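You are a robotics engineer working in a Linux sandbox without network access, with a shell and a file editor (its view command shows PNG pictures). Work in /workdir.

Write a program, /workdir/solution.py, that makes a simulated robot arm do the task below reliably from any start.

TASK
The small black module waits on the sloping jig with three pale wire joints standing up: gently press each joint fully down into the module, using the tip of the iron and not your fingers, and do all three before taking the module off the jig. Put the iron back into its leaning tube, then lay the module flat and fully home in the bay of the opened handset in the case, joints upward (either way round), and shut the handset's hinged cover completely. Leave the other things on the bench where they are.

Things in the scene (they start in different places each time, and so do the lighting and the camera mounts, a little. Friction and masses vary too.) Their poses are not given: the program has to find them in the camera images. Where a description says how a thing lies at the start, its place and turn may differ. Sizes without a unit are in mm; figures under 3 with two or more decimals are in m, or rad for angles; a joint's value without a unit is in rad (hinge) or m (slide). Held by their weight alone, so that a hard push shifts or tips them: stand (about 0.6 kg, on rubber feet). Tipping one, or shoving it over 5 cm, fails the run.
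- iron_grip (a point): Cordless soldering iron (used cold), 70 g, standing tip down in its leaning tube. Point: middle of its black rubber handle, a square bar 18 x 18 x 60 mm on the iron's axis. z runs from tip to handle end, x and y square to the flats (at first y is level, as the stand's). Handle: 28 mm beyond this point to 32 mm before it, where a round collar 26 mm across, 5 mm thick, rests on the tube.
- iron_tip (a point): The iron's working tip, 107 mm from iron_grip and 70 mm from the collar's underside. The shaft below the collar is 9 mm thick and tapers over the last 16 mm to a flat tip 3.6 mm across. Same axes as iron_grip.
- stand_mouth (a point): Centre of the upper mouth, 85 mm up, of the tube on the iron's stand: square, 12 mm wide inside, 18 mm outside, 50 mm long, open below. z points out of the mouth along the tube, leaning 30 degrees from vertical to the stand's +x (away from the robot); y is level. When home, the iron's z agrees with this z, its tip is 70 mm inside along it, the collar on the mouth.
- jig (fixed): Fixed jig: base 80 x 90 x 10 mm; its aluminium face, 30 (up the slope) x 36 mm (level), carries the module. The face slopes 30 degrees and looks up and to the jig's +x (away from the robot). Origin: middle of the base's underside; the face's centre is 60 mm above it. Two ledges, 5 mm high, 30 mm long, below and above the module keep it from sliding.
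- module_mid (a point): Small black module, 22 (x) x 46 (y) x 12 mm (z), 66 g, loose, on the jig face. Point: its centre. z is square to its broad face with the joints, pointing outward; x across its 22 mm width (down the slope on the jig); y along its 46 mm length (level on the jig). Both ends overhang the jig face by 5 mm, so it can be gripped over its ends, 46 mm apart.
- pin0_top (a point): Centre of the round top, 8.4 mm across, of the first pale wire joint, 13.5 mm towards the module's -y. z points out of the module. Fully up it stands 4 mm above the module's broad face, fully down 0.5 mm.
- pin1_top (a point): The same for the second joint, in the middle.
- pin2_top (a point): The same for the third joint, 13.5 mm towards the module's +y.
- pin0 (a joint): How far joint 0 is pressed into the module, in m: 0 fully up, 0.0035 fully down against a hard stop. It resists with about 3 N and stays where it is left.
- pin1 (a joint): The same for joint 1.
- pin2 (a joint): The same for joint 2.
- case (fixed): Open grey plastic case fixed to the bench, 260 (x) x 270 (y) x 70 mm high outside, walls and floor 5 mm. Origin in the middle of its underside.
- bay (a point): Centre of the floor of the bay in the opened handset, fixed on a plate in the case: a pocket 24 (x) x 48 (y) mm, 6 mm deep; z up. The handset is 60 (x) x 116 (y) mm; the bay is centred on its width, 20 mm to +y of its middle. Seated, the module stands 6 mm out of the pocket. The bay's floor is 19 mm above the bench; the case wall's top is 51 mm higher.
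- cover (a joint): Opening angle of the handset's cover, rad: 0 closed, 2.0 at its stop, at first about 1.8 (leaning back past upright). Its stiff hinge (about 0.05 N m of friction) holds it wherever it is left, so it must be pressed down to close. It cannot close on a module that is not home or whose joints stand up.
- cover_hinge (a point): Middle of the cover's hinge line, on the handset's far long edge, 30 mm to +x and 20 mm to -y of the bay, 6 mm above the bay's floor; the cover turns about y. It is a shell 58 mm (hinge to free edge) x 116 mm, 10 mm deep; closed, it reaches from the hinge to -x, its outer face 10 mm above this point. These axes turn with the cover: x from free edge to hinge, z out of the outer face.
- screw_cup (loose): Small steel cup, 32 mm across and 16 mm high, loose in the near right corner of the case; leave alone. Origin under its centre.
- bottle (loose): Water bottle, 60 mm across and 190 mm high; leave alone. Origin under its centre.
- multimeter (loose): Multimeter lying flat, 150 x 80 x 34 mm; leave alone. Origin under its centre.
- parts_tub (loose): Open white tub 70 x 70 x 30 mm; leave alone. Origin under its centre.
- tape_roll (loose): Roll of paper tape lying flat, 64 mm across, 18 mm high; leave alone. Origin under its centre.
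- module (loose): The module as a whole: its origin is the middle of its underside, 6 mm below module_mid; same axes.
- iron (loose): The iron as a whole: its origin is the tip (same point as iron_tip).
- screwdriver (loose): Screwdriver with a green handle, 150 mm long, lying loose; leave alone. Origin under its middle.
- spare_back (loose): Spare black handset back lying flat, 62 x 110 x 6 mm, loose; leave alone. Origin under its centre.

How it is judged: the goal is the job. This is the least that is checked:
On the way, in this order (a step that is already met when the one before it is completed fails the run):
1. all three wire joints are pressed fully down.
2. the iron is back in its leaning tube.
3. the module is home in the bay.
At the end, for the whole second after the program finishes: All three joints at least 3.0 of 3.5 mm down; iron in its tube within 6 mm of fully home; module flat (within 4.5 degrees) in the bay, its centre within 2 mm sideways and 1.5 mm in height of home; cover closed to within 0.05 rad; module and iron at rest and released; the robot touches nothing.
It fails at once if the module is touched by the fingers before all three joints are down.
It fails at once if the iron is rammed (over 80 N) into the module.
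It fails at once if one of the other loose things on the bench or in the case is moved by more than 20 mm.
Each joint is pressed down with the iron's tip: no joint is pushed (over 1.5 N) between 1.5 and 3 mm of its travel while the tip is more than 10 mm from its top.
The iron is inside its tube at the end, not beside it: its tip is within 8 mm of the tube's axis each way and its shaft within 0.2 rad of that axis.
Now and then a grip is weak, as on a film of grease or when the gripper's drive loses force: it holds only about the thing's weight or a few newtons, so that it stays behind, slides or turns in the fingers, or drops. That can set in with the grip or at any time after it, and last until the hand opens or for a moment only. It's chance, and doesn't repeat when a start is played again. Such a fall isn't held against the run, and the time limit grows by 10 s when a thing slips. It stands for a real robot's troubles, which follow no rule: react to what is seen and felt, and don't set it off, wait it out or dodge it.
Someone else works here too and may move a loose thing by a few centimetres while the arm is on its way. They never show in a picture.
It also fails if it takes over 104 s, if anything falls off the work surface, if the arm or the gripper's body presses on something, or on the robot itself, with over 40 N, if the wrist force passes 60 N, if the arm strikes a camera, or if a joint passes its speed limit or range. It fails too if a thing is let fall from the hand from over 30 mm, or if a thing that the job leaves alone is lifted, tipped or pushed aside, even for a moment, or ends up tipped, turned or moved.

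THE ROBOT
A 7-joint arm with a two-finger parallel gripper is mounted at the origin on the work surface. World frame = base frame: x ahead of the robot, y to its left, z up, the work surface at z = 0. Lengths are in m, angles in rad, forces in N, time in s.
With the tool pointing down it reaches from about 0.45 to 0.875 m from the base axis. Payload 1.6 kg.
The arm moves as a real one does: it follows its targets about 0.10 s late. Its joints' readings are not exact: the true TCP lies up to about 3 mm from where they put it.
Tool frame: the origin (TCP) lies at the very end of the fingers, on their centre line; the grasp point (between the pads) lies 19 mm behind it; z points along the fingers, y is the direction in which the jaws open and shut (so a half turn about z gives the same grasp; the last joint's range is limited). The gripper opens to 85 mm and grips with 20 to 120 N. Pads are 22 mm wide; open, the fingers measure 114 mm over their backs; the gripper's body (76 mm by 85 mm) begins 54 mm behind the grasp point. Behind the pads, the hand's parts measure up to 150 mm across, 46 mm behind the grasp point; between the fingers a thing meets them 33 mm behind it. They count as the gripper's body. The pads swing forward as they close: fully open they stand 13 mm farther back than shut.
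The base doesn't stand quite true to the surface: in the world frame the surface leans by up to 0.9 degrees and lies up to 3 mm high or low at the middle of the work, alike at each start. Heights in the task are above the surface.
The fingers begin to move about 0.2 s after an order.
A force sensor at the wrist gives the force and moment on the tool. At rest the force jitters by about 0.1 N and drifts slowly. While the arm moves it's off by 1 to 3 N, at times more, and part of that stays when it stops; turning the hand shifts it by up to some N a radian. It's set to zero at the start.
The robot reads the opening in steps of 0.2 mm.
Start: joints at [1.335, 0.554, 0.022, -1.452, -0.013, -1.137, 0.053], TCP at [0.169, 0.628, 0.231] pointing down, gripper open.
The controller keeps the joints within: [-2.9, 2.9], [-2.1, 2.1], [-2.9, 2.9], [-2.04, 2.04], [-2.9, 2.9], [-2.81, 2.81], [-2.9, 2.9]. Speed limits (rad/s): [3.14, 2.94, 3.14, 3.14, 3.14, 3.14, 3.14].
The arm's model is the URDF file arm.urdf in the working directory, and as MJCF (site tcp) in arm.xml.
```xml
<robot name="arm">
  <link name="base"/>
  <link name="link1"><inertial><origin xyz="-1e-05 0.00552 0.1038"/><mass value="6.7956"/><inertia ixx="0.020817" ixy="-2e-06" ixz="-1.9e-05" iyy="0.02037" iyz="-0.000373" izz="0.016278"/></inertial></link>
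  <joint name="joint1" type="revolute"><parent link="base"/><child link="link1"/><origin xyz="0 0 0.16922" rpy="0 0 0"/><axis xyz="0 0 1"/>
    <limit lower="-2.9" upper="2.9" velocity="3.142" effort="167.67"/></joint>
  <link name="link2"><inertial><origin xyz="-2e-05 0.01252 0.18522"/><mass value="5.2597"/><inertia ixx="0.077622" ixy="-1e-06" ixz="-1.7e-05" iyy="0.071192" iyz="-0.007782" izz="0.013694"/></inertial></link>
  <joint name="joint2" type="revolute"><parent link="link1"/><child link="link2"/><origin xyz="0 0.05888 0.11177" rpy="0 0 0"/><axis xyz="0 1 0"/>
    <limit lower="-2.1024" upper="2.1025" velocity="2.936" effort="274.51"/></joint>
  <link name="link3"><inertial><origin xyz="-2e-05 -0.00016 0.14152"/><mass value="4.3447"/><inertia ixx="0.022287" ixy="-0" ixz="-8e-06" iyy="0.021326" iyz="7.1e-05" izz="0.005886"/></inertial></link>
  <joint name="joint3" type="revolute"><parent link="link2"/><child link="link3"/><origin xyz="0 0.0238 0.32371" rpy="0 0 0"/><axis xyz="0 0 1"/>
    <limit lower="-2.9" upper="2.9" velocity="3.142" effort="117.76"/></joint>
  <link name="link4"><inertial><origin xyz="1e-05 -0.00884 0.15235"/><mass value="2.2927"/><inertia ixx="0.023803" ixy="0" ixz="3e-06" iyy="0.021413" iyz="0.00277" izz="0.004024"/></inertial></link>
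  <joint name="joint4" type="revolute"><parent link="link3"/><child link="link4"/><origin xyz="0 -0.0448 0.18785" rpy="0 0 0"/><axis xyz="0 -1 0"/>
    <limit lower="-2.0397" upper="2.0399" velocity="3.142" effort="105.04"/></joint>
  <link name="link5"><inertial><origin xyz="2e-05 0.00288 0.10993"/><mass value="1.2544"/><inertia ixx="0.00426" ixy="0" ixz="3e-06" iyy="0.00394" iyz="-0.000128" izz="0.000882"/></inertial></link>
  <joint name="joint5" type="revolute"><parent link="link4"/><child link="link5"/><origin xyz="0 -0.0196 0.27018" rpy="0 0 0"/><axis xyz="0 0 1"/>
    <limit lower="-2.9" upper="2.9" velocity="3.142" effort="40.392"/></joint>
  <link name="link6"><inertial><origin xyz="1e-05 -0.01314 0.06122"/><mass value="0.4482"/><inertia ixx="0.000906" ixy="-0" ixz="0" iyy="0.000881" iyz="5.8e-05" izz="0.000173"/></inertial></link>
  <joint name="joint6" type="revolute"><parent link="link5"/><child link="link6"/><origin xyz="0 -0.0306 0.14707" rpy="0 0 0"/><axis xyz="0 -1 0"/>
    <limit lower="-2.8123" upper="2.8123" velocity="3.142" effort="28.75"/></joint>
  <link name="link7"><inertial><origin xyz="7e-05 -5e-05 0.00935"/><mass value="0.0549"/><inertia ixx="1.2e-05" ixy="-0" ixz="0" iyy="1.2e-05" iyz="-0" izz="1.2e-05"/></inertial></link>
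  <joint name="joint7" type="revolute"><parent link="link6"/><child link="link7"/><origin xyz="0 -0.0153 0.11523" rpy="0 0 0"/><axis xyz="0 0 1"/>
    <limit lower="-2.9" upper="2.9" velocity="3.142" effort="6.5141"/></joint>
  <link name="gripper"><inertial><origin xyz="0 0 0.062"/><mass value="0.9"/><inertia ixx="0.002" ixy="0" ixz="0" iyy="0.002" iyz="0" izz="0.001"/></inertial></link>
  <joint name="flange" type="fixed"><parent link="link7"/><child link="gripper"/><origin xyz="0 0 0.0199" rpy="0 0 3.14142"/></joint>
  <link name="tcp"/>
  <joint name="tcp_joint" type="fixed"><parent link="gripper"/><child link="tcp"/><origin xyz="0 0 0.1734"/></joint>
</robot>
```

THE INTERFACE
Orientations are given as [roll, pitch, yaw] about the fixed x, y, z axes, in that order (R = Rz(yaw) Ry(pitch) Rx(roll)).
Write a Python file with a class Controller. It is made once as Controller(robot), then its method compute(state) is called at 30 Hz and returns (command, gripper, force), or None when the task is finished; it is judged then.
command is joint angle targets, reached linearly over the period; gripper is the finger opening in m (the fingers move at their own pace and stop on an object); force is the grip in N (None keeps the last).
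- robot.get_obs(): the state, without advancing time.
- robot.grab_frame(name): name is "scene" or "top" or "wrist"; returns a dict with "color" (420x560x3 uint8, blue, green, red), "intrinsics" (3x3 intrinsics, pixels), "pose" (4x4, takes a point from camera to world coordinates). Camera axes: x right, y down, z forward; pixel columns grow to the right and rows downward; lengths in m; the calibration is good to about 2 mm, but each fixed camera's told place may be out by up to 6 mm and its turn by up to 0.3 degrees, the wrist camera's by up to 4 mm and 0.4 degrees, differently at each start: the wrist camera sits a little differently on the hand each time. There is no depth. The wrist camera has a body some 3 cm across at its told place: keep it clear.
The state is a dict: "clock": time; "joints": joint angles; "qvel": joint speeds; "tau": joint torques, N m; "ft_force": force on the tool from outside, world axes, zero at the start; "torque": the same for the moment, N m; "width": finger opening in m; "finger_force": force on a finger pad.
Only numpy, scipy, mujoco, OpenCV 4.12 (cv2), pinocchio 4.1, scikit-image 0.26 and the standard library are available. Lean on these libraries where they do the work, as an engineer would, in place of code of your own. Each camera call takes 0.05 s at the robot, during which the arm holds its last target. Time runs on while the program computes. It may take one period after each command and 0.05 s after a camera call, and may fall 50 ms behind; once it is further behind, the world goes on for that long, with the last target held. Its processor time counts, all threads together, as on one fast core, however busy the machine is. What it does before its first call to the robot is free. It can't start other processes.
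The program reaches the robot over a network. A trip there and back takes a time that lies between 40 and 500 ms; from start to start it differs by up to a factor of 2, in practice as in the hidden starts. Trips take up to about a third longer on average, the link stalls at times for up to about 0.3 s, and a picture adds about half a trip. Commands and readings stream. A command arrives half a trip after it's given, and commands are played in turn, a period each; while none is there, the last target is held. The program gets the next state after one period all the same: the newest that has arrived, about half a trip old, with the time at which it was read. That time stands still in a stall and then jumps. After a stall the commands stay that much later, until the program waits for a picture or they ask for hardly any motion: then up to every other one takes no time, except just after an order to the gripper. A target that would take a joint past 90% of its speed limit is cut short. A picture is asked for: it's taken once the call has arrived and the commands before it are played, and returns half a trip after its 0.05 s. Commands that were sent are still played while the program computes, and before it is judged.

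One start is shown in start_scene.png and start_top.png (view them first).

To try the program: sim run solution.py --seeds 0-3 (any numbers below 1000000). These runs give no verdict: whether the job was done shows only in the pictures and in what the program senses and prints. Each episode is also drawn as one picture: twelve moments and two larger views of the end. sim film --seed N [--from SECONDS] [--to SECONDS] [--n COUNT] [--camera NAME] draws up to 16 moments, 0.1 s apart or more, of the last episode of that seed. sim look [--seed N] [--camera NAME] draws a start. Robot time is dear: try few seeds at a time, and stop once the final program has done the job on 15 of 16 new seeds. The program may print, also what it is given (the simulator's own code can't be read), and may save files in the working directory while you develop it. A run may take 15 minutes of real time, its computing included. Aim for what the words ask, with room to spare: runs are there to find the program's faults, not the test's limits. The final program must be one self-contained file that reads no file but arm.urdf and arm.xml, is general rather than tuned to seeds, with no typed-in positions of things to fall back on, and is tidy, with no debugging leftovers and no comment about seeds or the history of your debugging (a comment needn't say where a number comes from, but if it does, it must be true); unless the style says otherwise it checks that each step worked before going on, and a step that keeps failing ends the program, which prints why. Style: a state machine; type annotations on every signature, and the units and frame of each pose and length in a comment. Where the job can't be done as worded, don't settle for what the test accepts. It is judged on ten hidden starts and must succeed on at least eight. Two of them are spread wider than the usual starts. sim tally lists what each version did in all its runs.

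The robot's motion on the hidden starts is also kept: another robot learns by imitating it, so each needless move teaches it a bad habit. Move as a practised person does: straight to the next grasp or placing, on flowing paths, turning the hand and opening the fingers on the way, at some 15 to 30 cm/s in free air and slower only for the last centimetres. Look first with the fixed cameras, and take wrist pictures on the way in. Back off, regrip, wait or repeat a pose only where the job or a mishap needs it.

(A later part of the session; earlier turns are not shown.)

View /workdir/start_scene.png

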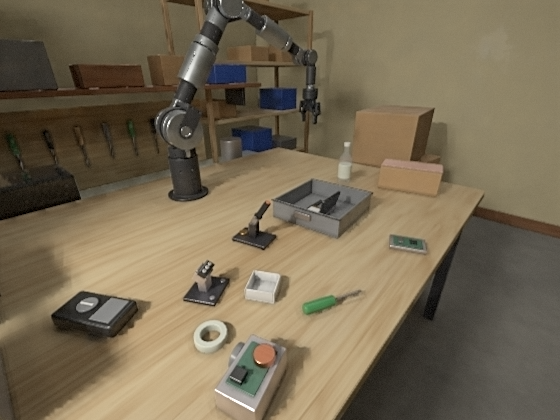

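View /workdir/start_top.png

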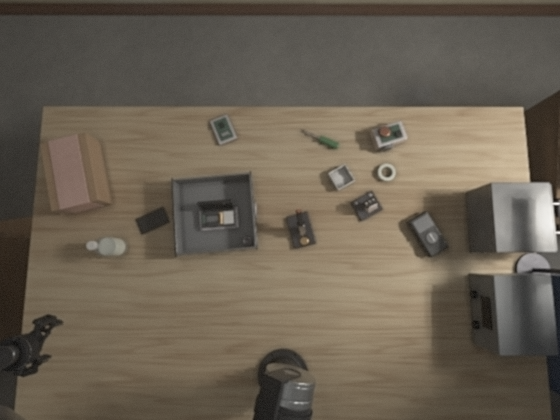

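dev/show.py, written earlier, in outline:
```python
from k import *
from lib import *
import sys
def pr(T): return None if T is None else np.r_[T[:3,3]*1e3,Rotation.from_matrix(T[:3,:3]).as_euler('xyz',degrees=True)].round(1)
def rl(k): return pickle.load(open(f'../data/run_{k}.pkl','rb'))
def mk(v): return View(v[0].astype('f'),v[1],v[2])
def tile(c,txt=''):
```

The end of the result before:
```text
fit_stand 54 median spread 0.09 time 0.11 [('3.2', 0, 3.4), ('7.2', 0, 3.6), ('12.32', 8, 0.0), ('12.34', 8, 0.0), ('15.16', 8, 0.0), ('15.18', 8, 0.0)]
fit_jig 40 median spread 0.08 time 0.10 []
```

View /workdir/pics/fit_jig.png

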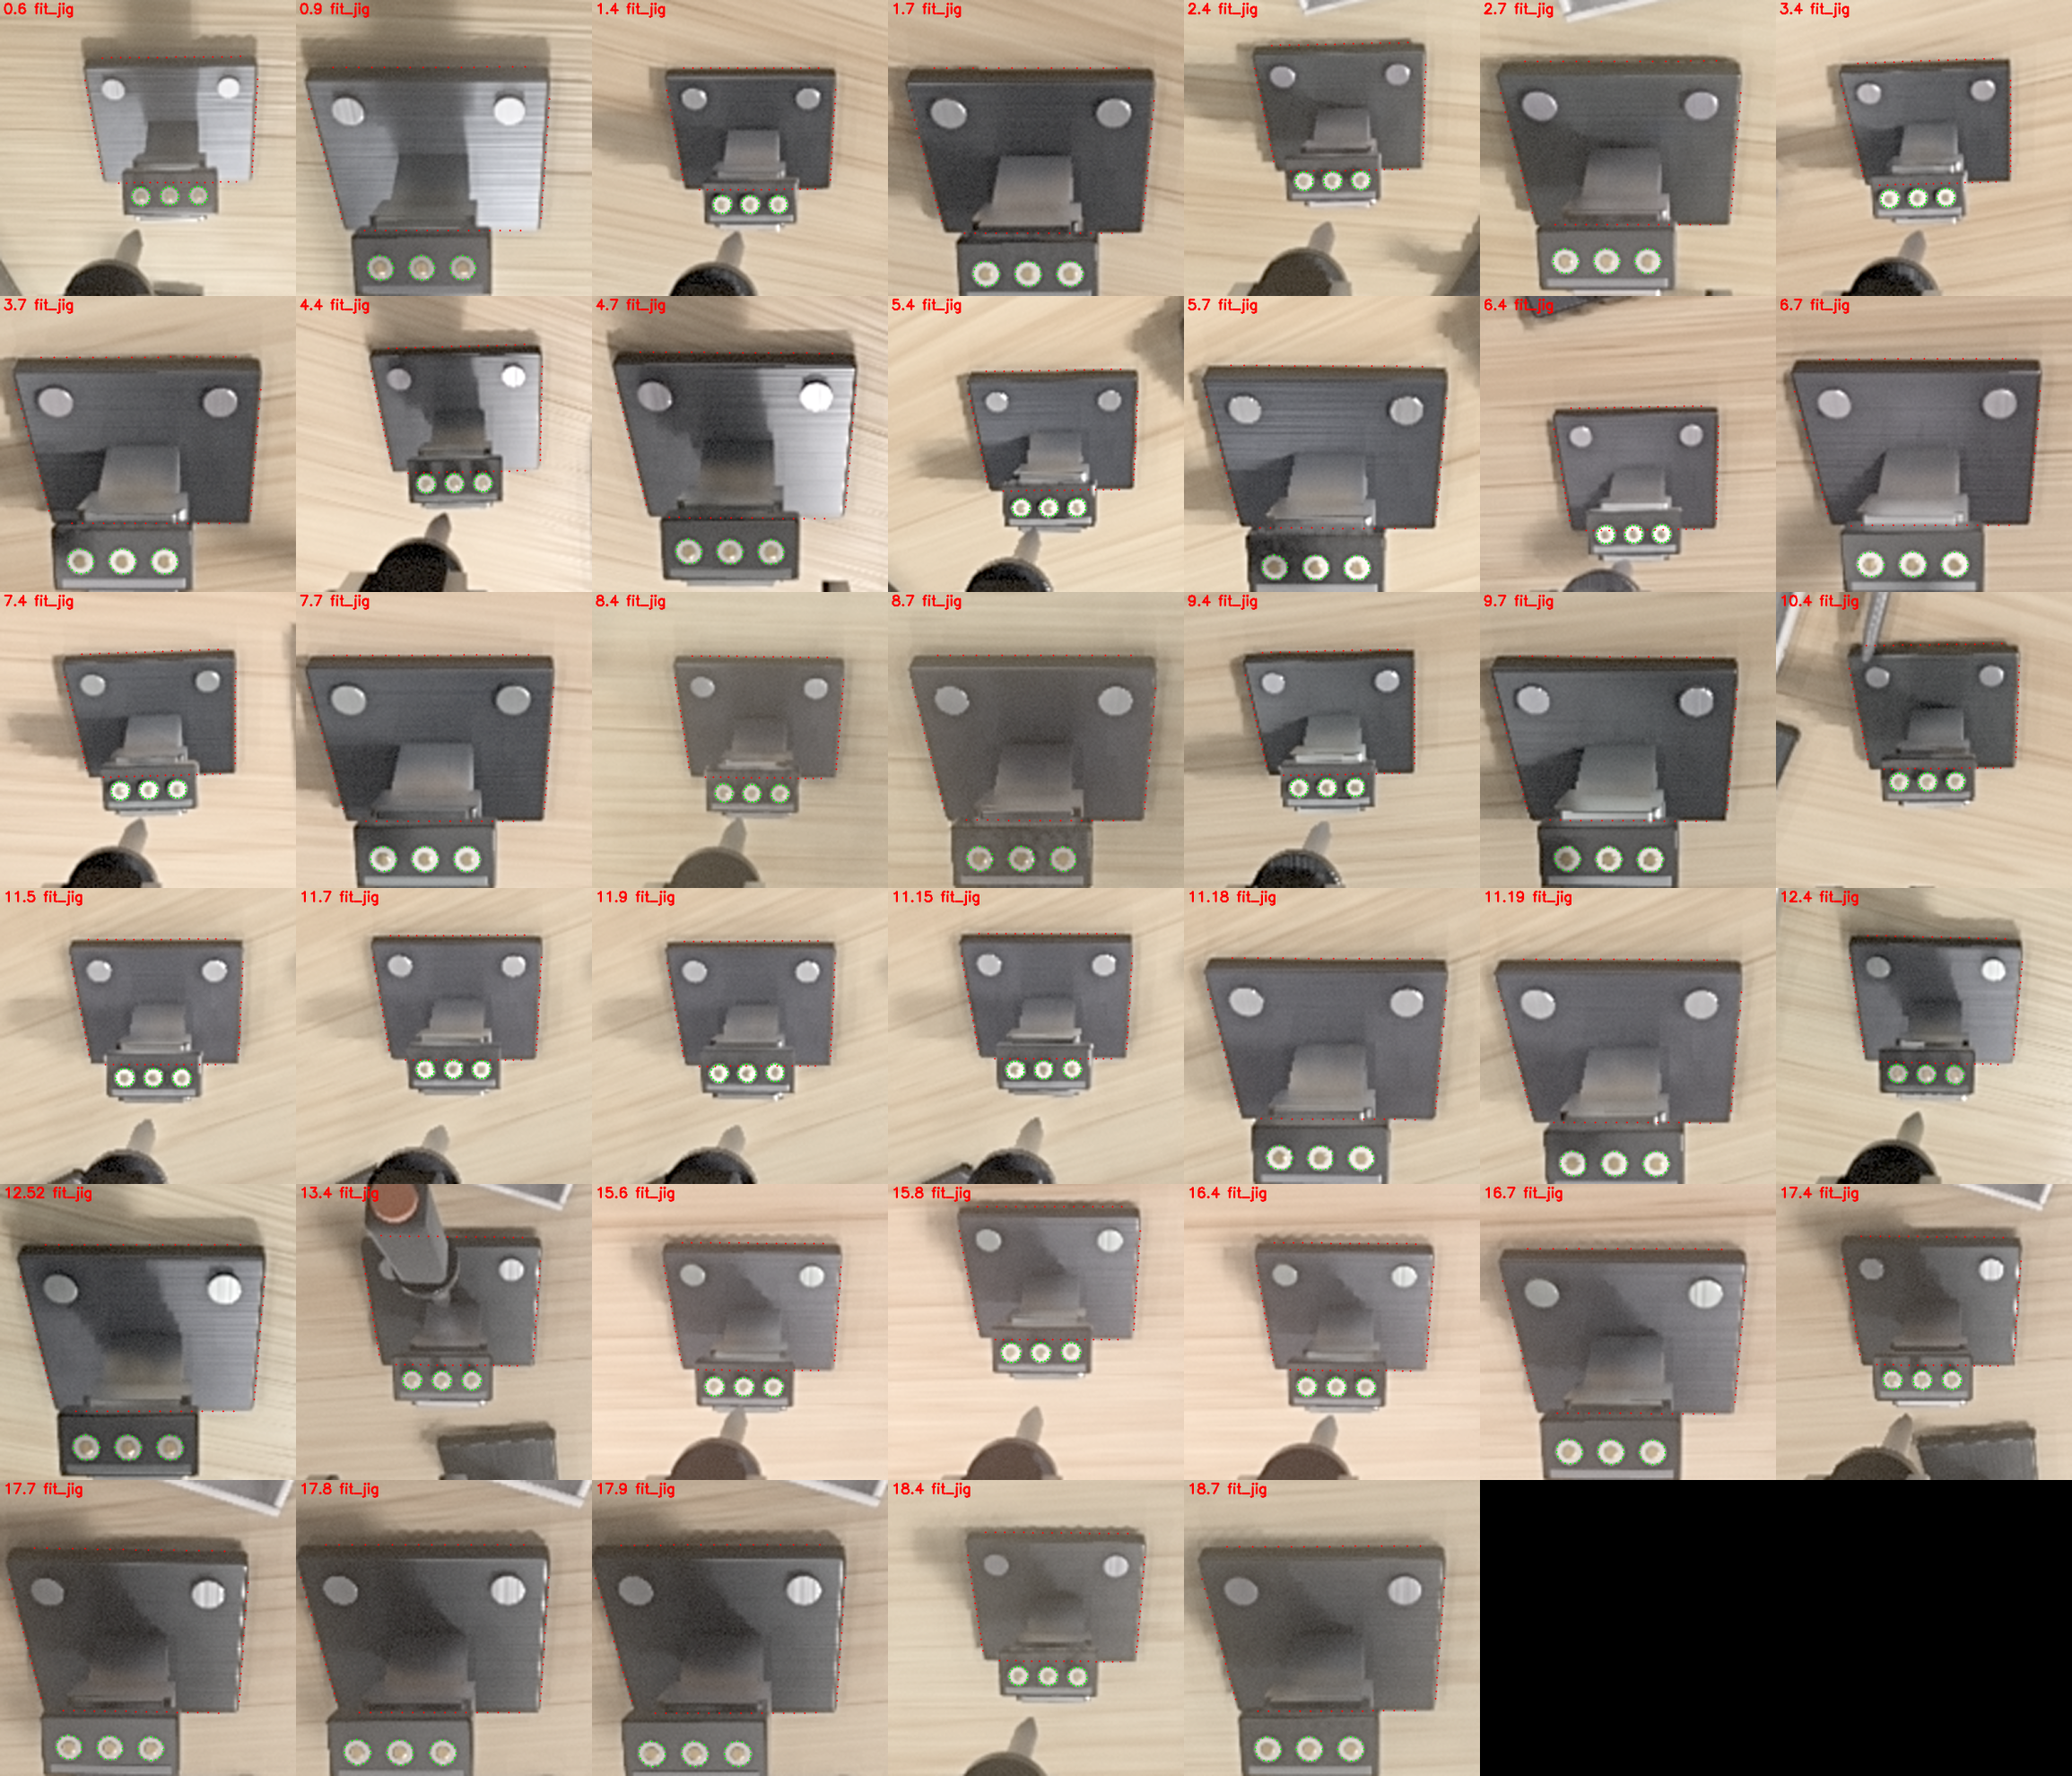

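```bash
cd /workdir/dev; export OMP_NUM_THREADS=1 OPENBLAS_NUM_THREADS=1; python -c "
from show import *
for k,j in ((3,2),(7,2)):
  n,v,a,b,kw,r=rl(k)[2][j];v=mk(v);rg=np.random.default_rng(0)
  for i in range(8):
    g=a@pose(*rg.uniform(-1,1,3)*[.04,.04,.003]);p=find_plate(v,g,(120,80,11),.075);s,I=fit_stand(v,g,*b,**kw);print(pr(p),pr(s),pr(np.linalg.inv(s@IRON_HOME)@I)[3:])
for k,j in ((12,28),(12,47),(14,37)):
  n,v,a,b,kw,r=rl(k)[2][j];print(pr(np.linalg.inv(a)@fit_stand(mk(v),a,*b,**kw)[0]))
"
cat > dry.py <<'E'
import lib,io,contextlib,sys
from lib import *
from multiprocessing import Pool
def one(seed):
    rg=np.random.default_rng(seed);U=rg.uniform
    while 1:
        st=pose(U(.36,.70),U(-.45,0),.004,yaw=U(-.4,.4));jg=pose(U(.38,.70),U(-.45,-.03),.004,yaw=U(-.6,.6));by=pose(U(.43,.68),U(.03,.33),.019,yaw=U(-.3,.3))
        if np.linalg.norm((st-jg)[:2,3])>.14 and by[1,3]-max(st[1,3],jg[1,3])>.22 and max(np.hypot(*st[:2,3]),np.hypot(*jg[:2,3]))<.77:break
    lib.survey=lambda *a:(st,jg,by);lib.fit_stand=lambda *a,**k:(st,st@IRON_HOME);lib.fit_jig=lambda *a:(jg,jg@FACE);lib.fit_bay=lambda *a:by
    lib.fit_held_iron=lambda v,i:i;lib.fit_module=lambda v,m:(1,m);lib.standing_pins=lambda *a:[]
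    S=dict(clock=0,joints=np.array([1.335,.554,.022,-1.452,-.013,-1.137,.053]),ft_force=np.zeros(3),torque=np.zeros(3),width=.085,finger_force=100)
    class R: get_obs=lambda s:S
    class C(Controller):
        def picture(s,c):pass
        def look(s,calibrate=0):return None,s.target
        def press(s,m,fresh): return (yield from s.move((shifted(s.target,-m[:3,2]*(s.held(m)[2]-PIN_DOWN)),.01)))
        def touch(s,d,e,*a): return (yield from s.move((shifted(s.target,d*e),.01)))
        def close_on(s,w,f): s.opening=w;yield s.command();return True
    c=C(R());Q=[];o=io.StringIO();cl=(9,'');tipc=9
    B=np.array([(0,0,-110,48),(0,50,-65,25),(0,-50,-65,25),(0,0,-160,45),(0,0,-240,55),(69,24,-143,21),(0,35,-15,18),(0,-35,-15,18),(0,0,0,12)])*MM
    ax=carry(st@IRON_HOME,np.array([(0,0,z) for z in np.linspace(.02,.13,12)]))
    with contextlib.redirect_stdout(o):
        while (cmd:=c.compute(S)) is not None:
            S=dict(S,joints=cmd[0],width=cmd[1],clock=S['clock']+1/30);Q.append(cmd[0]);w=c.commands.gi_yieldfrom.gi_code.co_name
            P=carry(c.target,B[:,:3]);rel=carry(np.linalg.inv(st@IRON_HOME),c.target[:3,3])
            if np.hypot(*rel[:2])>.012:
                d=(np.linalg.norm(P[:,None]-(ax[:6] if w in('press_joints','stow_iron') else ax),axis=2)-B[:,3:]).min()-.012;cl=min(cl,(d,w))
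    Q=np.array(Q);return seed,o.getvalue().strip(),cl,np.abs(np.diff(Q,axis=0)).max()*30,np.abs(np.diff(Q,2,axis=0)).max()*900,np.abs(np.diff(Q,2,axis=0)).max(1).argmax()/30,np.abs(Q[0]-[1.335,.554,.022,-1.452,-.013,-1.137,.053]).max(),np.round([*st[:2,3],heading(st),*jg[:2,3],heading(jg),*by[:2,3]],2)
O=Pool(4).map(one,range(300))
for o in O:
    if 'done' not in o[1] or o[2][0]<.012: print(o)
print(np.percentile([o[3] for o in O],[50,90,100]),np.percentile([o[4] for o in O],[50,90,100]),O[0][6]);[print(o) for o in sorted(O,key=lambda o:-o[4])[:4]]
E
python dry.py
```

```text
[ 449.8 -379.8    5.6   -0.2    0.2    6.3] [ 449.8 -380.2    5.3   -0.2    0.5    6.6] [ 0.2 -0.7 -0. ]
[ 450.1 -379.8    6.2   -0.2    0.2    6.2] [ 446.1 -380.6    4.8   -0.2    0.6    6.7] [-0.2 -0.1 -0. ]
[ 449.8 -379.8    5.7   -0.2    0.2    6.3] [ 449.9 -380.1    4.9   -0.1    0.1    6.6] [ 0.  -0.4 -0. ]
[ 449.8 -379.8    5.6   -0.2    0.2    6.2] [ 449.8 -380.2    5.4   -0.2    0.5    6.6] [ 0.2 -0.7  0. ]
[ 451.6 -379.5    5.3   -0.2    0.2    6.1] [ 449.7 -380.2    5.4   -0.3    0.5    6.6] [ 0.3 -0.9  0. ]
[ 449.6 -379.9    5.4   -0.2    0.2    6.3] [ 449.9 -380.1    4.9   -0.1    0.1    6.7] [ 0.  -0.4  0. ]
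[ 449.7 -379.8    5.5   -0.2    0.2    6.3] [ 446.1 -380.6    4.8   -0.2    0.6    6.7] [-0.2 -0.1  0. ]
[ 451.8 -379.6    5.3   -0.2    0.2    6.2] [ 449.7 -380.2    5.1   -0.3    0.4    6.6] [ 0.2 -0.8 -0. ]
[465.8 -27.6   2.5  -0.1   0.3   4.5] [464.6 -28.    2.7  -0.3   0.7   4.4] [-0.1 -0.6 -0. ]
[466.3 -27.5   3.3  -0.1   0.3   4.5] [463.4 -28.1   2.7  -0.4   0.7   4.4] [-0.  -0.2  0. ]
[466.1 -27.6   2.9  -0.1   0.3   4.5] [463.4 -28.1   2.7  -0.5   0.7   4.4] [-0.  -0.3  0. ]
[465.9 -27.6   2.6  -0.1   0.3   4.5] [464.3 -28.    2.5  -0.3   0.8   4.4] [-0.1 -0.5 -0. ]
[466.2 -27.6   3.2  -0.1   0.3   4.5] [463.3 -28.1   2.6  -0.4   0.7   4.4] [-0.  -0.2 -0. ]
[466.1 -27.6   3.   -0.1   0.3   4.6] [468.3 -27.6   2.5  -0.3  -0.2   4.4] [-0.1 -0.6  0. ]
[465.9 -27.6   2.7  -0.    0.3   4.5] [468.3 -27.7   2.5  -0.3  -0.1   4.4] [-0.1 -0.5 -0. ]
[466.2 -27.6   3.1  -0.1   0.3   4.5] [463.3 -28.1   2.6  -0.5   0.7   4.4] [-0.  -0.2  0. ]
[ 2.   0.6  0.1 -0.7 -0.3  0.1]
[-1.3 -4.3 -0.5 -0.1  0.3 -0.2]
[ 1.1  0.7  0.2 -0.6 -0.2  0. ]
(0, 'Job done after 31.8 s.', (np.float64(0.001442486377076238), 'take_module'), np.float64(1.4400986470648347), np.float64(8.947108616581689), np.float64(6.566666666666666), np.float64(0.022), array([ 0.58, -0.33, -0.37,  0.39, -0.11,  0.5 ,  0.58,  0.25]))
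(1, 'Job done after 31.8 s.', (np.float64(-0.011967838223431745), 'take_module'), np.float64(1.5608056790744373), np.float64(9.685926390669874), np.float64(6.433333333333334), np.float64(0.022), array([ 0.66, -0.26,  0.07,  0.39, -0.17,  0.5 ,  0.64,  0.3 ]))
(2, 'Job done after 31.5 s.', (np.float64(0.00805444140886414), 'take_iron'), np.float64(0.7737034267888038), np.float64(3.6858517906750543), np.float64(6.633333333333334), np.float64(0.022), array([ 0.49, -0.37, -0.12,  0.54, -0.08,  0.33,  0.51,  0.31]))
(4, 'Job done after 30.7 s.', (np.float64(-0.006318265818863515), 'take_module'), np.float64(1.3179946174664792), np.float64(8.033370273004326), np.float64(6.233333333333333), np.float64(0.022), array([ 0.68, -0.22,  0.38,  0.41, -0.19, -0.15,  0.63,  0.08]))
(5, 'Job done after 32.0 s.', (np.float64(-0.009017189358950262), 'take_module'), np.float64(1.144337778512754), np.float64(7.185652772862672), np.float64(6.833333333333333), np.float64(0.022), array([ 0.59, -0.42,  0.04,  0.47, -0.08, -0.52,  0.6 ,  0.29]))
(6, 'Job done after 31.5 s.', (np.float64(-0.006322376961536345), 'take_module'), np.float64(1.1678386022418596), np.float64(7.704588445577077), np.float64(6.366666666666666), np.float64(0.022), array([ 0.65, -0.26,  0.1 ,  0.42, -0.37, -0.  ,  0.62,  0.19]))
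(7, 'Job done after 31.1 s.', (np.float64(0.0041256202091614624), 'take_module'), np.float64(0.7312406714038538), np.float64(3.670178172623717), np.float64(5.6), np.float64(0.022), array([ 0.57, -0.05,  0.22,  0.45, -0.32,  0.45,  0.43,  0.28]))
(8, 'Job done after 29.8 s.', (np.float64(0.0033066445630965946), 'take_module'), np.float64(1.315058028892055), np.float64(8.047904584867421), np.float64(25.966666666666665), np.float64(0.022), array([ 0.57, -0.16,  0.33,  0.43, -0.29, -0.26,  0.43,  0.08]))
(9, 'Job done after 30.5 s.', (np.float64(-0.011573329370303472), 'take_module'), np.float64(1.0611254445915175), np.float64(7.002204494273423), np.float64(6.6), np.float64(0.022), array([ 0.66, -0.32,  0.08,  0.63, -0.15,  0.5 ,  0.65,  0.31]))
(10, 'Job done after 29.9 s.', (np.float64(0.0027317091838957863), 'take_module'), np.float64(1.2747920312223737), np.float64(6.541391174111888), np.float64(6.366666666666666), np.float64(0.022), array([ 0.57, -0.3 ,  0.14,  0.43, -0.35,  0.44,  0.58,  0.11]))
(11, 'Job done after 30.0 s.', (np.float64(0.008764152960526496), 'take_module'), np.float64(1.1218885509710859), np.float64(7.70153435087379), np.float64(26.133333333333333), np.float64(0.022), array([ 0.4 , -0.23,  0.08,  0.39, -0.39,  0.51,  0.45,  0.07]))
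(12, 'Job done after 32.4 s.', (np.float64(0.01155839053866313), 'take_iron'), np.float64(0.8931641318732708), np.float64(6.340258186444991), np.float64(14.233333333333333), np.float64(0.022), array([ 0.45, -0.37,  0.14,  0.68, -0.06,  0.46,  0.45,  0.31]))
(13, 'Job done after 31.7 s.', (np.float64(-0.009937386381653066), 'take_module'), np.float64(1.5288717076089042), np.float64(9.510327453942413), np.float64(6.6), np.float64(0.022), array([ 0.69, -0.32,  0.25,  0.41, -0.27,  0.38,  0.53,  0.19]))
(14, 'Job done after 31.9 s.', (np.float64(-0.009946248003619183), 'take_module'), np.float64(1.1892852065457193), np.float64(6.110990182757997), np.float64(6.866666666666666), np.float64(0.022), array([ 0.66, -0.38, -0.38,  0.68, -0.13,  0.57,  0.62,  0.31]))
(15, 'Job done after 30.5 s.', (np.float64(0.006756783239463129), 'take_iron'), np.float64(1.0683753236638538), np.float64(3.888763633627923), np.float64(12.7), np.float64(0.022), array([ 0.54, -0.02, -0.14,  0.67, -0.25,  0.56,  0.62,  0.27]))
(16, 'Job done after 31.8 s.', (np.float64(-0.008961622178486006), 'take_module'), np.float64(1.4697933550426256), np.float64(9.022325457173764), np.float64(6.666666666666667), np.float64(0.022), array([ 0.63, -0.37,  0.16,  0.43, -0.16,  0.55,  0.68,  0.23]))
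(17, 'Job done after 30.6 s.', (np.float64(-0.009937099801601472), 'take_module'), np.float64(1.3549514841141286), np.float64(8.369471056539446), np.float64(6.733333333333333), np.float64(0.022), array([ 0.65, -0.38,  0.05,  0.5 , -0.36, -0.14,  0.54,  0.21]))
(19, 'Job done after 31.3 s.', (np.float64(0.008826276348028642), 'take_iron'), np.float64(0.6422138977503734), np.float64(3.075684040006399), np.float64(27.466666666666665), np.float64(0.022), array([ 0.5 , -0.03, -0.18,  0.4 , -0.32,  0.26,  0.63,  0.19]))
(20, 'Job done after 32.3 s.', (np.float64(0.008849600237115292), 'take_iron'), np.float64(0.6163375738023935), np.float64(4.269795866904169), np.float64(13.3), np.float64(0.022), array([ 0.51, -0.16, -0.18,  0.48, -0.42, -0.54,  0.63,  0.27]))
(21, 'Job done after 29.7 s.', (np.float64(0.002989815927179517), 'take_module'), np.float64(1.483053018972389), np.float64(8.348050465407686), np.float64(6.066666666666666), np.float64(0.022), array([ 0.63, -0.18,  0.17,  0.41, -0.19,  0.58,  0.54,  0.06]))
(22, 'Job done after 31.2 s.', (np.float64(0.008285264841750108), 'take_iron'), np.float64(0.8128431850811535), np.float64(3.065949534749124), np.float64(6.633333333333334), np.float64(0.022), array([ 0.48, -0.36, -0.33,  0.59, -0.26,  0.59,  0.64,  0.28]))
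(23, 'Job done after 29.3 s.', (np.float64(0.0028859456251781393), 'take_module'), np.float64(1.415051037256092), np.float64(7.451459700370822), np.float64(6.066666666666666), np.float64(0.022), array([ 0.6 , -0.16, -0.3 ,  0.42, -0.18,  0.42,  0.48,  0.1 ]))
(24, 'Job done after 30.3 s.', (np.float64(0.01130578800892295), 'take_module'), np.float64(0.8132123746536302), np.float64(3.4925593170811453), np.float64(26.466666666666665), np.float64(0.022), array([ 0.49, -0.37,  0.11,  0.52, -0.15, -0.15,  0.44,  0.24]))
(25, 'Job done after 31.0 s.', (np.float64(0.009251816211378626), 'take_iron'), np.float64(1.0616761203487646), np.float64(6.193033676739801), np.float64(6.566666666666666), np.float64(0.022), array([ 0.57, -0.36,  0.14,  0.46, -0.1 ,  0.25,  0.66,  0.16]))
(26, 'Job done after 30.5 s.', (np.float64(0.00941668055183343), 'take_iron'), np.float64(1.3028341590297632), np.float64(5.915527151427991), np.float64(21.3), np.float64(0.022), array([ 0.42, -0.22, -0.13,  0.69, -0.23, -0.36,  0.49,  0.2 ]))
(27, 'Job done after 30.2 s.', (np.float64(-0.009946088569380335), 'take_module'), np.float64(0.9652697589414416), np.float64(6.964784665345459), np.float64(6.566666666666666), np.float64(0.022), array([ 0.68, -0.27, -0.25,  0.66, -0.07, -0.24,  0.52,  0.26]))
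(28, 'Job done after 33.9 s.', (np.float64(0.003981245854239403), 'take_module'), np.float64(0.8737877202748423), np.float64(6.358842406012732), np.float64(5.766666666666667), np.float64(0.022), array([ 0.65, -0.05,  0.21,  0.39, -0.43, -0.2 ,  0.65,  0.32]))
(29, 'Job done after 31.1 s.', (np.float64(0.011736903209291466), 'take_module'), np.float64(1.028409670637087), np.float64(5.416261295161018), np.float64(13.133333333333333), np.float64(0.022), array([ 0.38, -0.22,  0.02,  0.46, -0.4 , -0.58,  0.53,  0.14]))
(30, 'Job done after 31.1 s.', (np.float64(-0.009936145376844781), 'take_module'), np.float64(1.4419204576235356), np.float64(8.355985196188808), np.float64(6.766666666666667), np.float64(0.022), array([ 0.68, -0.34, -0.14,  0.44, -0.29, -0.03,  0.5 ,  0.13]))
(31, 'Job done after 31.1 s.', (np.float64(0.01135362188437751), 'take_module'), np.float64(1.3503132008299823), np.float64(8.72547499013433), np.float64(18.933333333333334), np.float64(0.022), array([ 0.46, -0.18,  0.39,  0.61, -0.36, -0.09,  0.46,  0.12]))
(32, 'Job done after 30.4 s.', (np.float64(0.009707854060054047), 'take_iron'), np.float64(0.795372352680005), np.float64(3.5765955855243448), np.float64(26.566666666666666), np.float64(0.022), array([ 0.38, -0.38, -0.14,  0.5 , -0.2 , -0.54,  0.66,  0.23]))
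(34, 'Job done after 30.3 s.', (np.float64(0.00925759981040769), 'take_iron'), np.float64(0.8229128435728272), np.float64(4.355923703449482), np.float64(18.733333333333334), np.float64(0.022), array([ 0.36, -0.06, -0.21,  0.59, -0.25,  0.35,  0.65,  0.3 ]))
(35, 'Job done after 30.2 s.', (np.float64(0.003722782163698101), 'take_module'), np.float64(1.2122953030959926), np.float64(6.848781486790278), np.float64(6.7), np.float64(0.022), array([ 0.56, -0.4 ,  0.14,  0.43, -0.28, -0.2 ,  0.64,  0.11]))
(36, 'Job done after 32.1 s.', (np.float64(0.0019367247265209137), 'take_module'), np.float64(0.9259064489415614), np.float64(6.035031716271128), np.float64(5.8), np.float64(0.022), array([ 0.67, -0.03, -0.13,  0.51, -0.37, -0.41,  0.49,  0.2 ]))
(37, 'Job done after 29.6 s.', (np.float64(0.009916938471504572), 'take_iron'), np.float64(0.8278685989212761), np.float64(3.376368338821978), np.float64(25.766666666666666), np.float64(0.022), array([ 0.38, -0.31,  0.01,  0.58, -0.28,  0.59,  0.62,  0.03]))
(38, 'Job done after 30.0 s.', (np.float64(0.011242132641016957), 'take_iron'), np.float64(1.0463575075196765), np.float64(3.5582369537008383), np.float64(13.7), np.float64(0.022), array([ 0.53, -0.34,  0.18,  0.58, -0.06, -0.55,  0.64,  0.18]))
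(39, 'Job done after 31.9 s.', (np.float64(0.004246054751739423), 'take_module'), np.float64(0.662947261042306), np.float64(3.3094087622337565), np.float64(28.1), np.float64(0.022), array([ 0.59, -0.11,  0.13,  0.45, -0.35, -0.33,  0.55,  0.2 ]))
(40, 'Job done after 29.6 s.', (np.float64(0.0030128314526012244), 'take_module'), np.float64(1.2033185562988336), np.float64(6.149496140977417), np.float64(5.9), np.float64(0.022), array([ 0.61, -0.14,  0.35,  0.4 , -0.16,  0.51,  0.55,  0.13]))
(41, 'Job done after 30.8 s.', (np.float64(0.0036512681068814543), 'take_module'), np.float64(0.5824706892641474), np.float64(3.1642632651230462), np.float64(5.8), np.float64(0.022), array([ 0.57, -0.12,  0.29,  0.49, -0.27,  0.11,  0.67,  0.31]))
(42, 'Job done after 31.1 s.', (np.float64(0.00418683602568462), 'take_module'), np.float64(0.8548935193917784), np.float64(4.021135839332846), np.float64(6.3), np.float64(0.022), array([ 0.62, -0.25,  0.29,  0.6 , -0.41,  0.57,  0.62,  0.27]))
(43, 'Job done after 30.8 s.', (np.float64(-0.011572829937666436), 'take_module'), np.float64(0.9725464983691678), np.float64(6.462642106018573), np.float64(6.933333333333334), np.float64(0.022), array([ 0.58, -0.43, -0.38,  0.65, -0.2 , -0.33,  0.62,  0.11]))
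(44, 'Job done after 30.9 s.', (np.float64(0.009649515227509037), 'take_module'), np.float64(0.7349233740706523), np.float64(2.7454553939305626), np.float64(27.033333333333335), np.float64(0.022), array([ 0.45, -0.14,  0.21,  0.47, -0.39,  0.33,  0.54,  0.12]))
(45, 'Job done after 31.7 s.', (np.float64(-0.011562315320169395), 'take_module'), np.float64(1.3537046815817877), np.float64(8.498897427796992), np.float64(6.9), np.float64(0.022), array([ 0.57, -0.43, -0.36,  0.42, -0.16, -0.55,  0.61,  0.16]))
(46, 'Job done after 31.6 s.', (np.float64(-0.0014655422962173911), 'take_module'), np.float64(0.9113235960387178), np.float64(5.580112909246737), np.float64(6.8), np.float64(0.022), array([ 0.59, -0.43,  0.19,  0.59, -0.07,  0.15,  0.68,  0.18]))
(47, 'Job done after 29.6 s.', (np.float64(0.0029825455247881084), 'take_module'), np.float64(1.2706122054785551), np.float64(7.013198546872623), np.float64(5.9), np.float64(0.022), array([ 0.61, -0.11, -0.03,  0.41, -0.04, -0.22,  0.48,  0.29]))
(48, 'Job done after 30.3 s.', (np.float64(0.009189805529328285), 'take_iron'), np.float64(0.6536152146840912), np.float64(2.9355284135911264), np.float64(26.466666666666665), np.float64(0.022), array([ 0.43, -0.4 , -0.33,  0.53, -0.29, -0.38,  0.52,  0.23]))
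(49, 'Job done after 30.4 s.', (np.float64(0.003955520579105087), 'take_module'), np.float64(0.875496950466621), np.float64(5.15561132618817), np.float64(5.766666666666667), np.float64(0.022), array([ 0.59, -0.07, -0.2 ,  0.4 , -0.21, -0.52,  0.47,  0.26]))
(50, 'Job done after 32.1 s.', (np.float64(0.009008398823588115), 'take_iron'), np.float64(1.1272859276558178), np.float64(6.53392203794203), np.float64(19.566666666666666), np.float64(0.022), array([ 0.47, -0.1 , -0.02,  0.63, -0.4 ,  0.09,  0.61,  0.24]))
(51, 'Job done after 31.5 s.', (np.float64(-0.00993752997691278), 'take_module'), np.float64(1.3493126337649575), np.float64(7.611075873991291), np.float64(6.666666666666667), np.float64(0.022), array([ 0.68, -0.31, -0.2 ,  0.45, -0.12, -0.34,  0.63,  0.25]))
(52, 'Job done after 29.4 s.', (np.float64(0.0028686652564519043), 'take_module'), np.float64(1.3041797796334564), np.float64(6.500834108358999), np.float64(6.066666666666666), np.float64(0.022), array([ 0.57, -0.19,  0.02,  0.38, -0.22,  0.56,  0.53,  0.03]))
(53, 'Job done after 29.9 s.', (np.float64(-0.00900126757032322), 'take_module'), np.float64(1.2389434160432367), np.float64(7.7354213017513), np.float64(6.566666666666666), np.float64(0.022), array([ 0.62, -0.32, -0.16,  0.57, -0.19, -0.38,  0.63,  0.3 ]))
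(54, 'Job done after 30.9 s.', (np.float64(0.008194837047858491), 'take_iron'), np.float64(1.248856955762847), np.float64(7.608895554233053), np.float64(13.166666666666666), np.float64(0.022), array([ 0.44, -0.22, -0.34,  0.56, -0.41, -0.05,  0.6 ,  0.07]))
(55, 'Job done after 30.7 s.', (np.float64(0.004066115727277116), 'take_module'), np.float64(1.2346024835718261), np.float64(7.764424872056342), np.float64(5.833333333333333), np.float64(0.022), array([ 0.64, -0.06, -0.23,  0.45, -0.24,  0.3 ,  0.61,  0.31]))
< truncated lines 73-236 >
...), 'take_iron'), np.float64(0.6109498242396727), np.float64(3.4914248634784872), np.float64(27.166666666666668), np.float64(0.022), array([ 0.4 , -0.34,  0.09,  0.57, -0.12,  0.49,  0.63,  0.28]))
(242, 'Job done after 30.6 s.', (np.float64(0.011842610526039986), 'take_module'), np.float64(0.9623418375893422), np.float64(5.368571082972107), np.float64(12.733333333333333), np.float64(0.022), array([ 0.46, -0.04,  0.36,  0.64, -0.27,  0.39,  0.64,  0.3 ]))
(243, 'Job done after 32.0 s.', (np.float64(0.00906914155389471), 'take_iron'), np.float64(1.2677050354566033), np.float64(6.735373710781128), np.float64(21.933333333333334), np.float64(0.022), array([ 0.52, -0.05,  0.26,  0.68, -0.33, -0.21,  0.53,  0.26]))
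(244, 'Job done after 30.2 s.', (np.float64(0.009046160081658601), 'take_iron'), np.float64(1.5310074439902588), np.float64(8.721654583821126), np.float64(19.0), np.float64(0.022), array([ 0.39, -0.25, -0.13,  0.59, -0.35, -0.56,  0.54,  0.07]))
(245, 'Job done after 31.3 s.', (np.float64(0.011144193272285045), 'take_iron'), np.float64(1.1519620057333468), np.float64(8.107190170270185), np.float64(19.133333333333333), np.float64(0.022), array([ 0.42, -0.39, -0.14,  0.62, -0.39,  0.13,  0.57,  0.3 ]))
(246, 'Job done after 30.3 s.', (np.float64(0.011902025336058435), 'take_iron'), np.float64(0.8664560723098134), np.float64(4.610844619304821), np.float64(13.4), np.float64(0.022), array([ 0.45, -0.31,  0.23,  0.61, -0.13, -0.34,  0.64,  0.32]))
(247, 'Job done after 30.5 s.', (np.float64(0.00781408561813552), 'take_iron'), np.float64(0.7975857634075445), np.float64(3.574343433331306), np.float64(5.9), np.float64(0.022), array([ 0.62, -0.12,  0.08,  0.56, -0.27, -0.2 ,  0.56,  0.26]))
(248, 'Job done after 30.1 s.', (np.float64(0.01076136770396647), 'take_iron'), np.float64(0.8744082671103759), np.float64(3.223587816828144), np.float64(26.3), np.float64(0.022), array([ 0.37, -0.44, -0.15,  0.51, -0.3 , -0.59,  0.54,  0.08]))
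(249, 'Job done after 29.9 s.', (np.float64(0.0029494907123746167), 'take_module'), np.float64(1.421304214527399), np.float64(9.398941036147123), np.float64(6.166666666666667), np.float64(0.022), array([ 0.63, -0.2 , -0.04,  0.45, -0.24, -0.15,  0.54,  0.14]))
(250, 'Job done after 31.4 s.', (np.float64(0.008443144121489804), 'take_iron'), np.float64(0.9392100562851741), np.float64(3.3480997169575923), np.float64(27.5), np.float64(0.022), array([ 0.43, -0.16, -0.34,  0.45, -0.44,  0.39,  0.47,  0.19]))
(251, 'Job done after 32.5 s.', (np.float64(0.009288838084142409), 'take_module'), np.float64(1.1015711533894657), np.float64(7.017323306826268), np.float64(28.666666666666668), np.float64(0.022), array([ 0.49, -0.12,  0.33,  0.51, -0.44, -0.42,  0.43,  0.11]))
(253, 'Job done after 31.7 s.', (np.float64(0.0090665975045775), 'take_iron'), np.float64(1.0043143622605821), np.float64(6.75946846373352), np.float64(19.4), np.float64(0.022), array([ 0.45, -0.16, -0.33,  0.6 , -0.44,  0.26,  0.59,  0.12]))
(254, 'Job done after 31.4 s.', (np.float64(0.009231412992101319), 'take_iron'), np.float64(1.2114479970962466), np.float64(7.206416819552319), np.float64(13.633333333333333), np.float64(0.022), array([ 0.38, -0.35, -0.32,  0.62, -0.41, -0.52,  0.64,  0.25]))
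(255, 'Job done after 30.5 s.', (np.float64(0.008217771569164443), 'take_module'), np.float64(0.596971123760448), np.float64(2.708523246536254), np.float64(20.8), np.float64(0.022), array([ 0.56, -0.17,  0.15,  0.52, -0.31, -0.19,  0.55,  0.23]))
(256, 'Job done after 33.4 s.', (np.float64(0.00445008698311378), 'take_module'), np.float64(0.7421944828931348), np.float64(3.747369935141587), np.float64(20.6), np.float64(0.022), array([ 0.6 , -0.  ,  0.4 ,  0.53, -0.39, -0.18,  0.49,  0.32]))
(257, 'Job done after 30.9 s.', (np.float64(0.00982861252201652), 'take_iron'), np.float64(1.0896291046109852), np.float64(6.403754687097196), np.float64(13.566666666666666), np.float64(0.022), array([ 0.38, -0.26, -0.05,  0.68, -0.22,  0.47,  0.67,  0.16]))
(258, 'Job done after 29.6 s.', (np.float64(0.003908991862067449), 'take_module'), np.float64(0.7013896220812368), np.float64(3.0694109031286443), np.float64(5.466666666666667), np.float64(0.022), array([ 0.48, -0.06,  0.2 ,  0.42, -0.22,  0.46,  0.58,  0.19]))
(259, 'Job done after 30.5 s.', (np.float64(0.001274941611589614), 'take_module'), np.float64(1.376402295065432), np.float64(8.256675316104168), np.float64(6.1), np.float64(0.022), array([ 0.64, -0.18,  0.01,  0.38, -0.12, -0.46,  0.56,  0.18]))
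(260, 'Job done after 31.2 s.', (np.float64(-0.006302656602675007), 'take_module'), np.float64(1.2518067774283292), np.float64(8.167746264328379), np.float64(6.066666666666666), np.float64(0.022), array([ 0.68, -0.14,  0.16,  0.41, -0.23, -0.51,  0.56,  0.2 ]))
(261, 'Job done after 29.0 s.', (np.float64(0.00931821424127368), 'take_iron'), np.float64(1.2384352520304875), np.float64(6.742999288479867), np.float64(12.5), np.float64(0.022), array([ 0.41, -0.06,  0.05,  0.63, -0.07, -0.13,  0.57,  0.22]))
(263, 'Job done after 31.4 s.', (np.float64(0.009036197739793257), 'take_iron'), np.float64(1.1986973668162033), np.float64(4.6892049892769965), np.float64(23.966666666666665), np.float64(0.022), array([ 0.48, -0.39, -0.19,  0.56, -0.09,  0.46,  0.5 ,  0.15]))
(264, 'Job done after 30.5 s.', (np.float64(0.007400574481204625), 'take_iron'), np.float64(1.0706628736413308), np.float64(3.8766664586654676), np.float64(26.633333333333333), np.float64(0.022), array([ 0.53, -0.18, -0.13,  0.53, -0.36,  0.52,  0.66,  0.15]))
(266, 'Job done after 30.6 s.', (np.float64(0.00738180014237471), 'take_iron'), np.float64(0.8793010751077746), np.float64(4.762647406868337), np.float64(13.2), np.float64(0.022), array([ 0.51, -0.21, -0.33,  0.67, -0.23,  0.44,  0.49,  0.18]))
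(267, 'Job done after 30.4 s.', (np.float64(0.003241647646541071), 'take_module'), np.float64(1.126536650775054), np.float64(5.593515656093794), np.float64(6.266666666666667), np.float64(0.022), array([ 0.56, -0.28,  0.26,  0.39, -0.23,  0.32,  0.57,  0.31]))
(268, 'Job done after 30.8 s.', (np.float64(0.004353502394832655), 'take_module'), np.float64(0.5848995534826593), np.float64(2.945225114303307), np.float64(26.966666666666665), np.float64(0.022), array([ 0.48, -0.22,  0.12,  0.41, -0.41,  0.04,  0.55,  0.07]))
(269, 'Job done after 31.6 s.', (np.float64(-0.011560908355787271), 'take_module'), np.float64(1.0922708928870284), np.float64(7.116315585962518), np.float64(6.2), np.float64(0.022), array([ 0.7 , -0.16,  0.15,  0.47, -0.32,  0.  ,  0.55,  0.26]))
(270, 'Job done after 30.9 s.', (np.float64(0.008409857879308529), 'take_iron'), np.float64(1.3098927336556454), np.float64(6.1824420032222305), np.float64(23.2), np.float64(0.022), array([ 0.39, -0.32, -0.27,  0.62, -0.1 , -0.24,  0.46,  0.12]))
(271, 'Job done after 31.1 s.', (np.float64(0.004546273830246358), 'take_module'), np.float64(0.8389839579721048), np.float64(3.3850114914369955), np.float64(5.9), np.float64(0.022), array([ 0.53, -0.15, -0.01,  0.45, -0.37,  0.59,  0.62,  0.18]))
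(272, 'Job done after 31.4 s.', (np.float64(-0.011965828919785822), 'take_module'), np.float64(1.6642705329875418), np.float64(10.456191960632143), np.float64(6.8), np.float64(0.022), array([ 0.59, -0.41, -0.18,  0.44, -0.35,  0.19,  0.68,  0.32]))
(273, 'Job done after 29.2 s.', (np.float64(0.002931778763782287), 'take_module'), np.float64(1.1874474839382132), np.float64(7.354517937699445), np.float64(5.7), np.float64(0.022), array([ 0.65, -0.03,  0.26,  0.51, -0.09, -0.32,  0.61,  0.3 ]))
(274, 'Job done after 30.7 s.', (np.float64(-0.006317662094850129), 'take_module'), np.float64(1.5430547291122554), np.float64(9.986418727904923), np.float64(6.266666666666667), np.float64(0.022), array([ 0.66, -0.2 , -0.31,  0.42, -0.16, -0.39,  0.68,  0.22]))
(275, 'Job done after 29.5 s.', (np.float64(0.00792737459326507), 'take_iron'), np.float64(0.7879468258365541), np.float64(4.859251606846016), np.float64(13.3), np.float64(0.022), array([ 0.47, -0.3 , -0.21,  0.61, -0.18, -0.36,  0.56,  0.15]))
(276, 'Job done after 31.0 s.', (np.float64(-0.009936543868014465), 'take_module'), np.float64(1.3945348496062304), np.float64(7.5519585689770015), np.float64(6.7), np.float64(0.022), array([ 0.68, -0.34,  0.08,  0.43, -0.31,  0.44,  0.51,  0.05]))
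(277, 'Job done after 30.0 s.', (np.float64(0.0036324535908218644), 'take_module'), np.float64(1.213397877537823), np.float64(6.466588014822527), np.float64(6.533333333333333), np.float64(0.022), array([ 0.53, -0.34, -0.05,  0.39, -0.2 ,  0.08,  0.46,  0.08]))
(278, 'Job done after 31.5 s.', (np.float64(0.004512658104409203), 'take_module'), np.float64(0.7637813475865673), np.float64(3.4367708011857068), np.float64(27.666666666666668), np.float64(0.022), array([ 0.61, -0.15,  0.15,  0.51, -0.43,  0.12,  0.48,  0.17]))
(279, 'Job done after 31.4 s.', (np.float64(0.01168791872035519), 'take_iron'), np.float64(1.3330684298525974), np.float64(7.779250815569416), np.float64(13.333333333333334), np.float64(0.022), array([ 0.37, -0.19, -0.01,  0.68, -0.33,  0.4 ,  0.43,  0.16]))
(281, 'Job done after 30.6 s.', (np.float64(0.011647029147172902), 'take_iron'), np.float64(0.6153148786869567), np.float64(3.5285975298635197), np.float64(26.733333333333334), np.float64(0.022), array([ 0.47, -0.41,  0.33,  0.57, -0.22,  0.43,  0.64,  0.21]))
(282, 'Job done after 30.3 s.', (np.float64(0.008992412076436161), 'take_iron'), np.float64(0.6720633111113503), np.float64(3.349862504133072), np.float64(6.566666666666666), np.float64(0.022), array([ 0.46, -0.35, -0.18,  0.46, -0.11, -0.55,  0.55,  0.21]))
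(283, 'Job done after 31.0 s.', (np.float64(-0.0063253553109224), 'take_module'), np.float64(1.3952427573438297), np.float64(8.289158122404016), np.float64(6.466666666666667), np.float64(0.022), array([ 0.61, -0.31, -0.03,  0.38, -0.19, -0.13,  0.65,  0.14]))
(284, 'Job done after 30.6 s.', (np.float64(0.008174832420982783), 'take_module'), np.float64(1.0016449234097924), np.float64(4.509235732560635), np.float64(21.3), np.float64(0.022), array([ 0.57, -0.44,  0.08,  0.68, -0.3 ,  0.11,  0.59,  0.19]))
(285, 'Job done after 31.4 s.', (np.float64(0.0037857243751043858), 'take_module'), np.float64(1.176577632121365), np.float64(6.738307314182778), np.float64(6.3), np.float64(0.022), array([ 0.58, -0.25, -0.2 ,  0.42, -0.4 ,  0.44,  0.65,  0.11]))
(286, 'Job done after 31.5 s.', (np.float64(0.008074302638504977), 'take_iron'), np.float64(0.7512177740457504), np.float64(5.05912575254025), np.float64(14.033333333333333), np.float64(0.022), array([ 0.39, -0.38, -0.36,  0.61, -0.22, -0.02,  0.53,  0.23]))
(287, 'Job done after 31.1 s.', (np.float64(-0.008997032845269643), 'take_module'), np.float64(0.997167774215344), np.float64(6.922609570851379), np.float64(6.5), np.float64(0.022), array([ 0.65, -0.27, -0.31,  0.5 , -0.41, -0.55,  0.56,  0.19]))
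(288, 'Job done after 30.6 s.', (np.float64(0.0075717135161086566), 'take_iron'), np.float64(0.8243784741006421), np.float64(4.232649934166632), np.float64(18.033333333333335), np.float64(0.022), array([ 0.39, -0.2 , -0.37,  0.5 , -0.32,  0.  ,  0.6 ,  0.3 ]))
(289, 'Job done after 33.3 s.', (np.float64(-0.00994442272761045), 'take_module'), np.float64(1.3322838805602022), np.float64(8.346727852455526), np.float64(6.833333333333333), np.float64(0.022), array([ 0.64, -0.41,  0.14,  0.41, -0.04,  0.53,  0.62,  0.27]))
(290, 'Job done after 29.7 s.', (np.float64(0.004071531430970669), 'take_module'), np.float64(1.0293487883619856), np.float64(6.188267269477271), np.float64(25.866666666666667), np.float64(0.022), array([ 0.49, -0.36, -0.12,  0.42, -0.21,  0.03,  0.46,  0.09]))
(291, 'Job done after 29.0 s.', (np.float64(0.009630659201562454), 'take_iron'), np.float64(1.1874101630072509), np.float64(4.399933628897134), np.float64(21.566666666666666), np.float64(0.022), array([ 0.38, -0.09, -0.25,  0.54, -0.07,  0.57,  0.52,  0.23]))
(292, 'Job done after 31.2 s.', (np.float64(0.008578075246276039), 'take_iron'), np.float64(1.0378586341046525), np.float64(5.202978324344542), np.float64(21.4), np.float64(0.022), array([ 0.61, -0.13,  0.18,  0.65, -0.34, -0.29,  0.61,  0.21]))
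(293, 'Job done after 30.6 s.', (np.float64(0.0045256640105887196), 'take_module'), np.float64(0.7284939151491748), np.float64(3.1084864757782382), np.float64(17.766666666666666), np.float64(0.022), array([ 0.54, -0.03,  0.09,  0.45, -0.26,  0.22,  0.54,  0.21]))
(294, 'Job done after 31.0 s.', (np.float64(0.011298728382333784), 'take_iron'), np.float64(0.8849149897593789), np.float64(5.8837007607883685), np.float64(27.2), np.float64(0.022), array([ 0.38, -0.23,  0.05,  0.45, -0.41, -0.13,  0.43,  0.17]))
(296, 'Job done after 30.2 s.', (np.float64(0.0030588593573415493), 'take_module'), np.float64(1.198106434290619), np.float64(6.866305039379772), np.float64(6.233333333333333), np.float64(0.022), array([ 0.59, -0.23, -0.18,  0.42, -0.27, -0.15,  0.62,  0.21]))
(297, 'Job done after 30.8 s.', (np.float64(0.009908990218275175), 'take_iron'), np.float64(0.9784011704465412), np.float64(4.982606964235536), np.float64(14.033333333333333), np.float64(0.022), array([ 0.44, -0.41, -0.3 ,  0.62, -0.22, -0.22,  0.55,  0.08]))
(298, 'Job done after 29.7 s.', (np.float64(0.008752471269290893), 'take_iron'), np.float64(1.395469192260853), np.float64(9.40504577175545), np.float64(17.866666666666667), np.float64(0.022), array([ 0.54, -0.17, -0.04,  0.68, -0.22,  0.13,  0.44,  0.12]))
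(299, 'Job done after 30.2 s.', (np.float64(0.00871655459676099), 'take_iron'), np.float64(0.8522229215912425), np.float64(3.576091312435059), np.float64(18.8), np.float64(0.022), array([ 0.36, -0.01, -0.34,  0.57, -0.27,  0.39,  0.52,  0.22]))
[1.06140078 1.39919854 1.6762418 ] [ 6.04560464  8.58367926 10.45619196] 0.022
(272, 'Job done after 31.4 s.', (np.float64(-0.011965828919785822), 'take_module'), np.float64(1.6642705329875418), np.float64(10.456191960632143), np.float64(6.8), np.float64(0.022), array([ 0.59, -0.41, -0.18,  0.44, -0.35,  0.19,  0.68,  0.32]))
(123, 'Job done after 30.9 s.', (np.float64(-0.011560470432830707), 'take_module'), np.float64(1.6762418036258642), np.float64(10.386893227907334), np.float64(6.866666666666666), np.float64(0.022), array([ 0.59, -0.43, -0.22,  0.44, -0.38,  0.37,  0.66,  0.11]))
(274, 'Job done after 30.7 s.', (np.float64(-0.006317662094850129), 'take_module'), np.float64(1.5430547291122554), np.float64(9.986418727904923), np.float64(6.266666666666667), np.float64(0.022), array([ 0.66, -0.2 , -0.31,  0.42, -0.16, -0.39,  0.68,  0.22]))
(100, 'Job done after 31.1 s.', (np.float64(0.0013510319623037323), 'take_module'), np.float64(1.5107108316925844), np.float64(9.797209822657383), np.float64(6.2), np.float64(0.022), array([ 0.64, -0.18, -0.17,  0.39, -0.04,  0.12,  0.63,  0.3 ]))
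```

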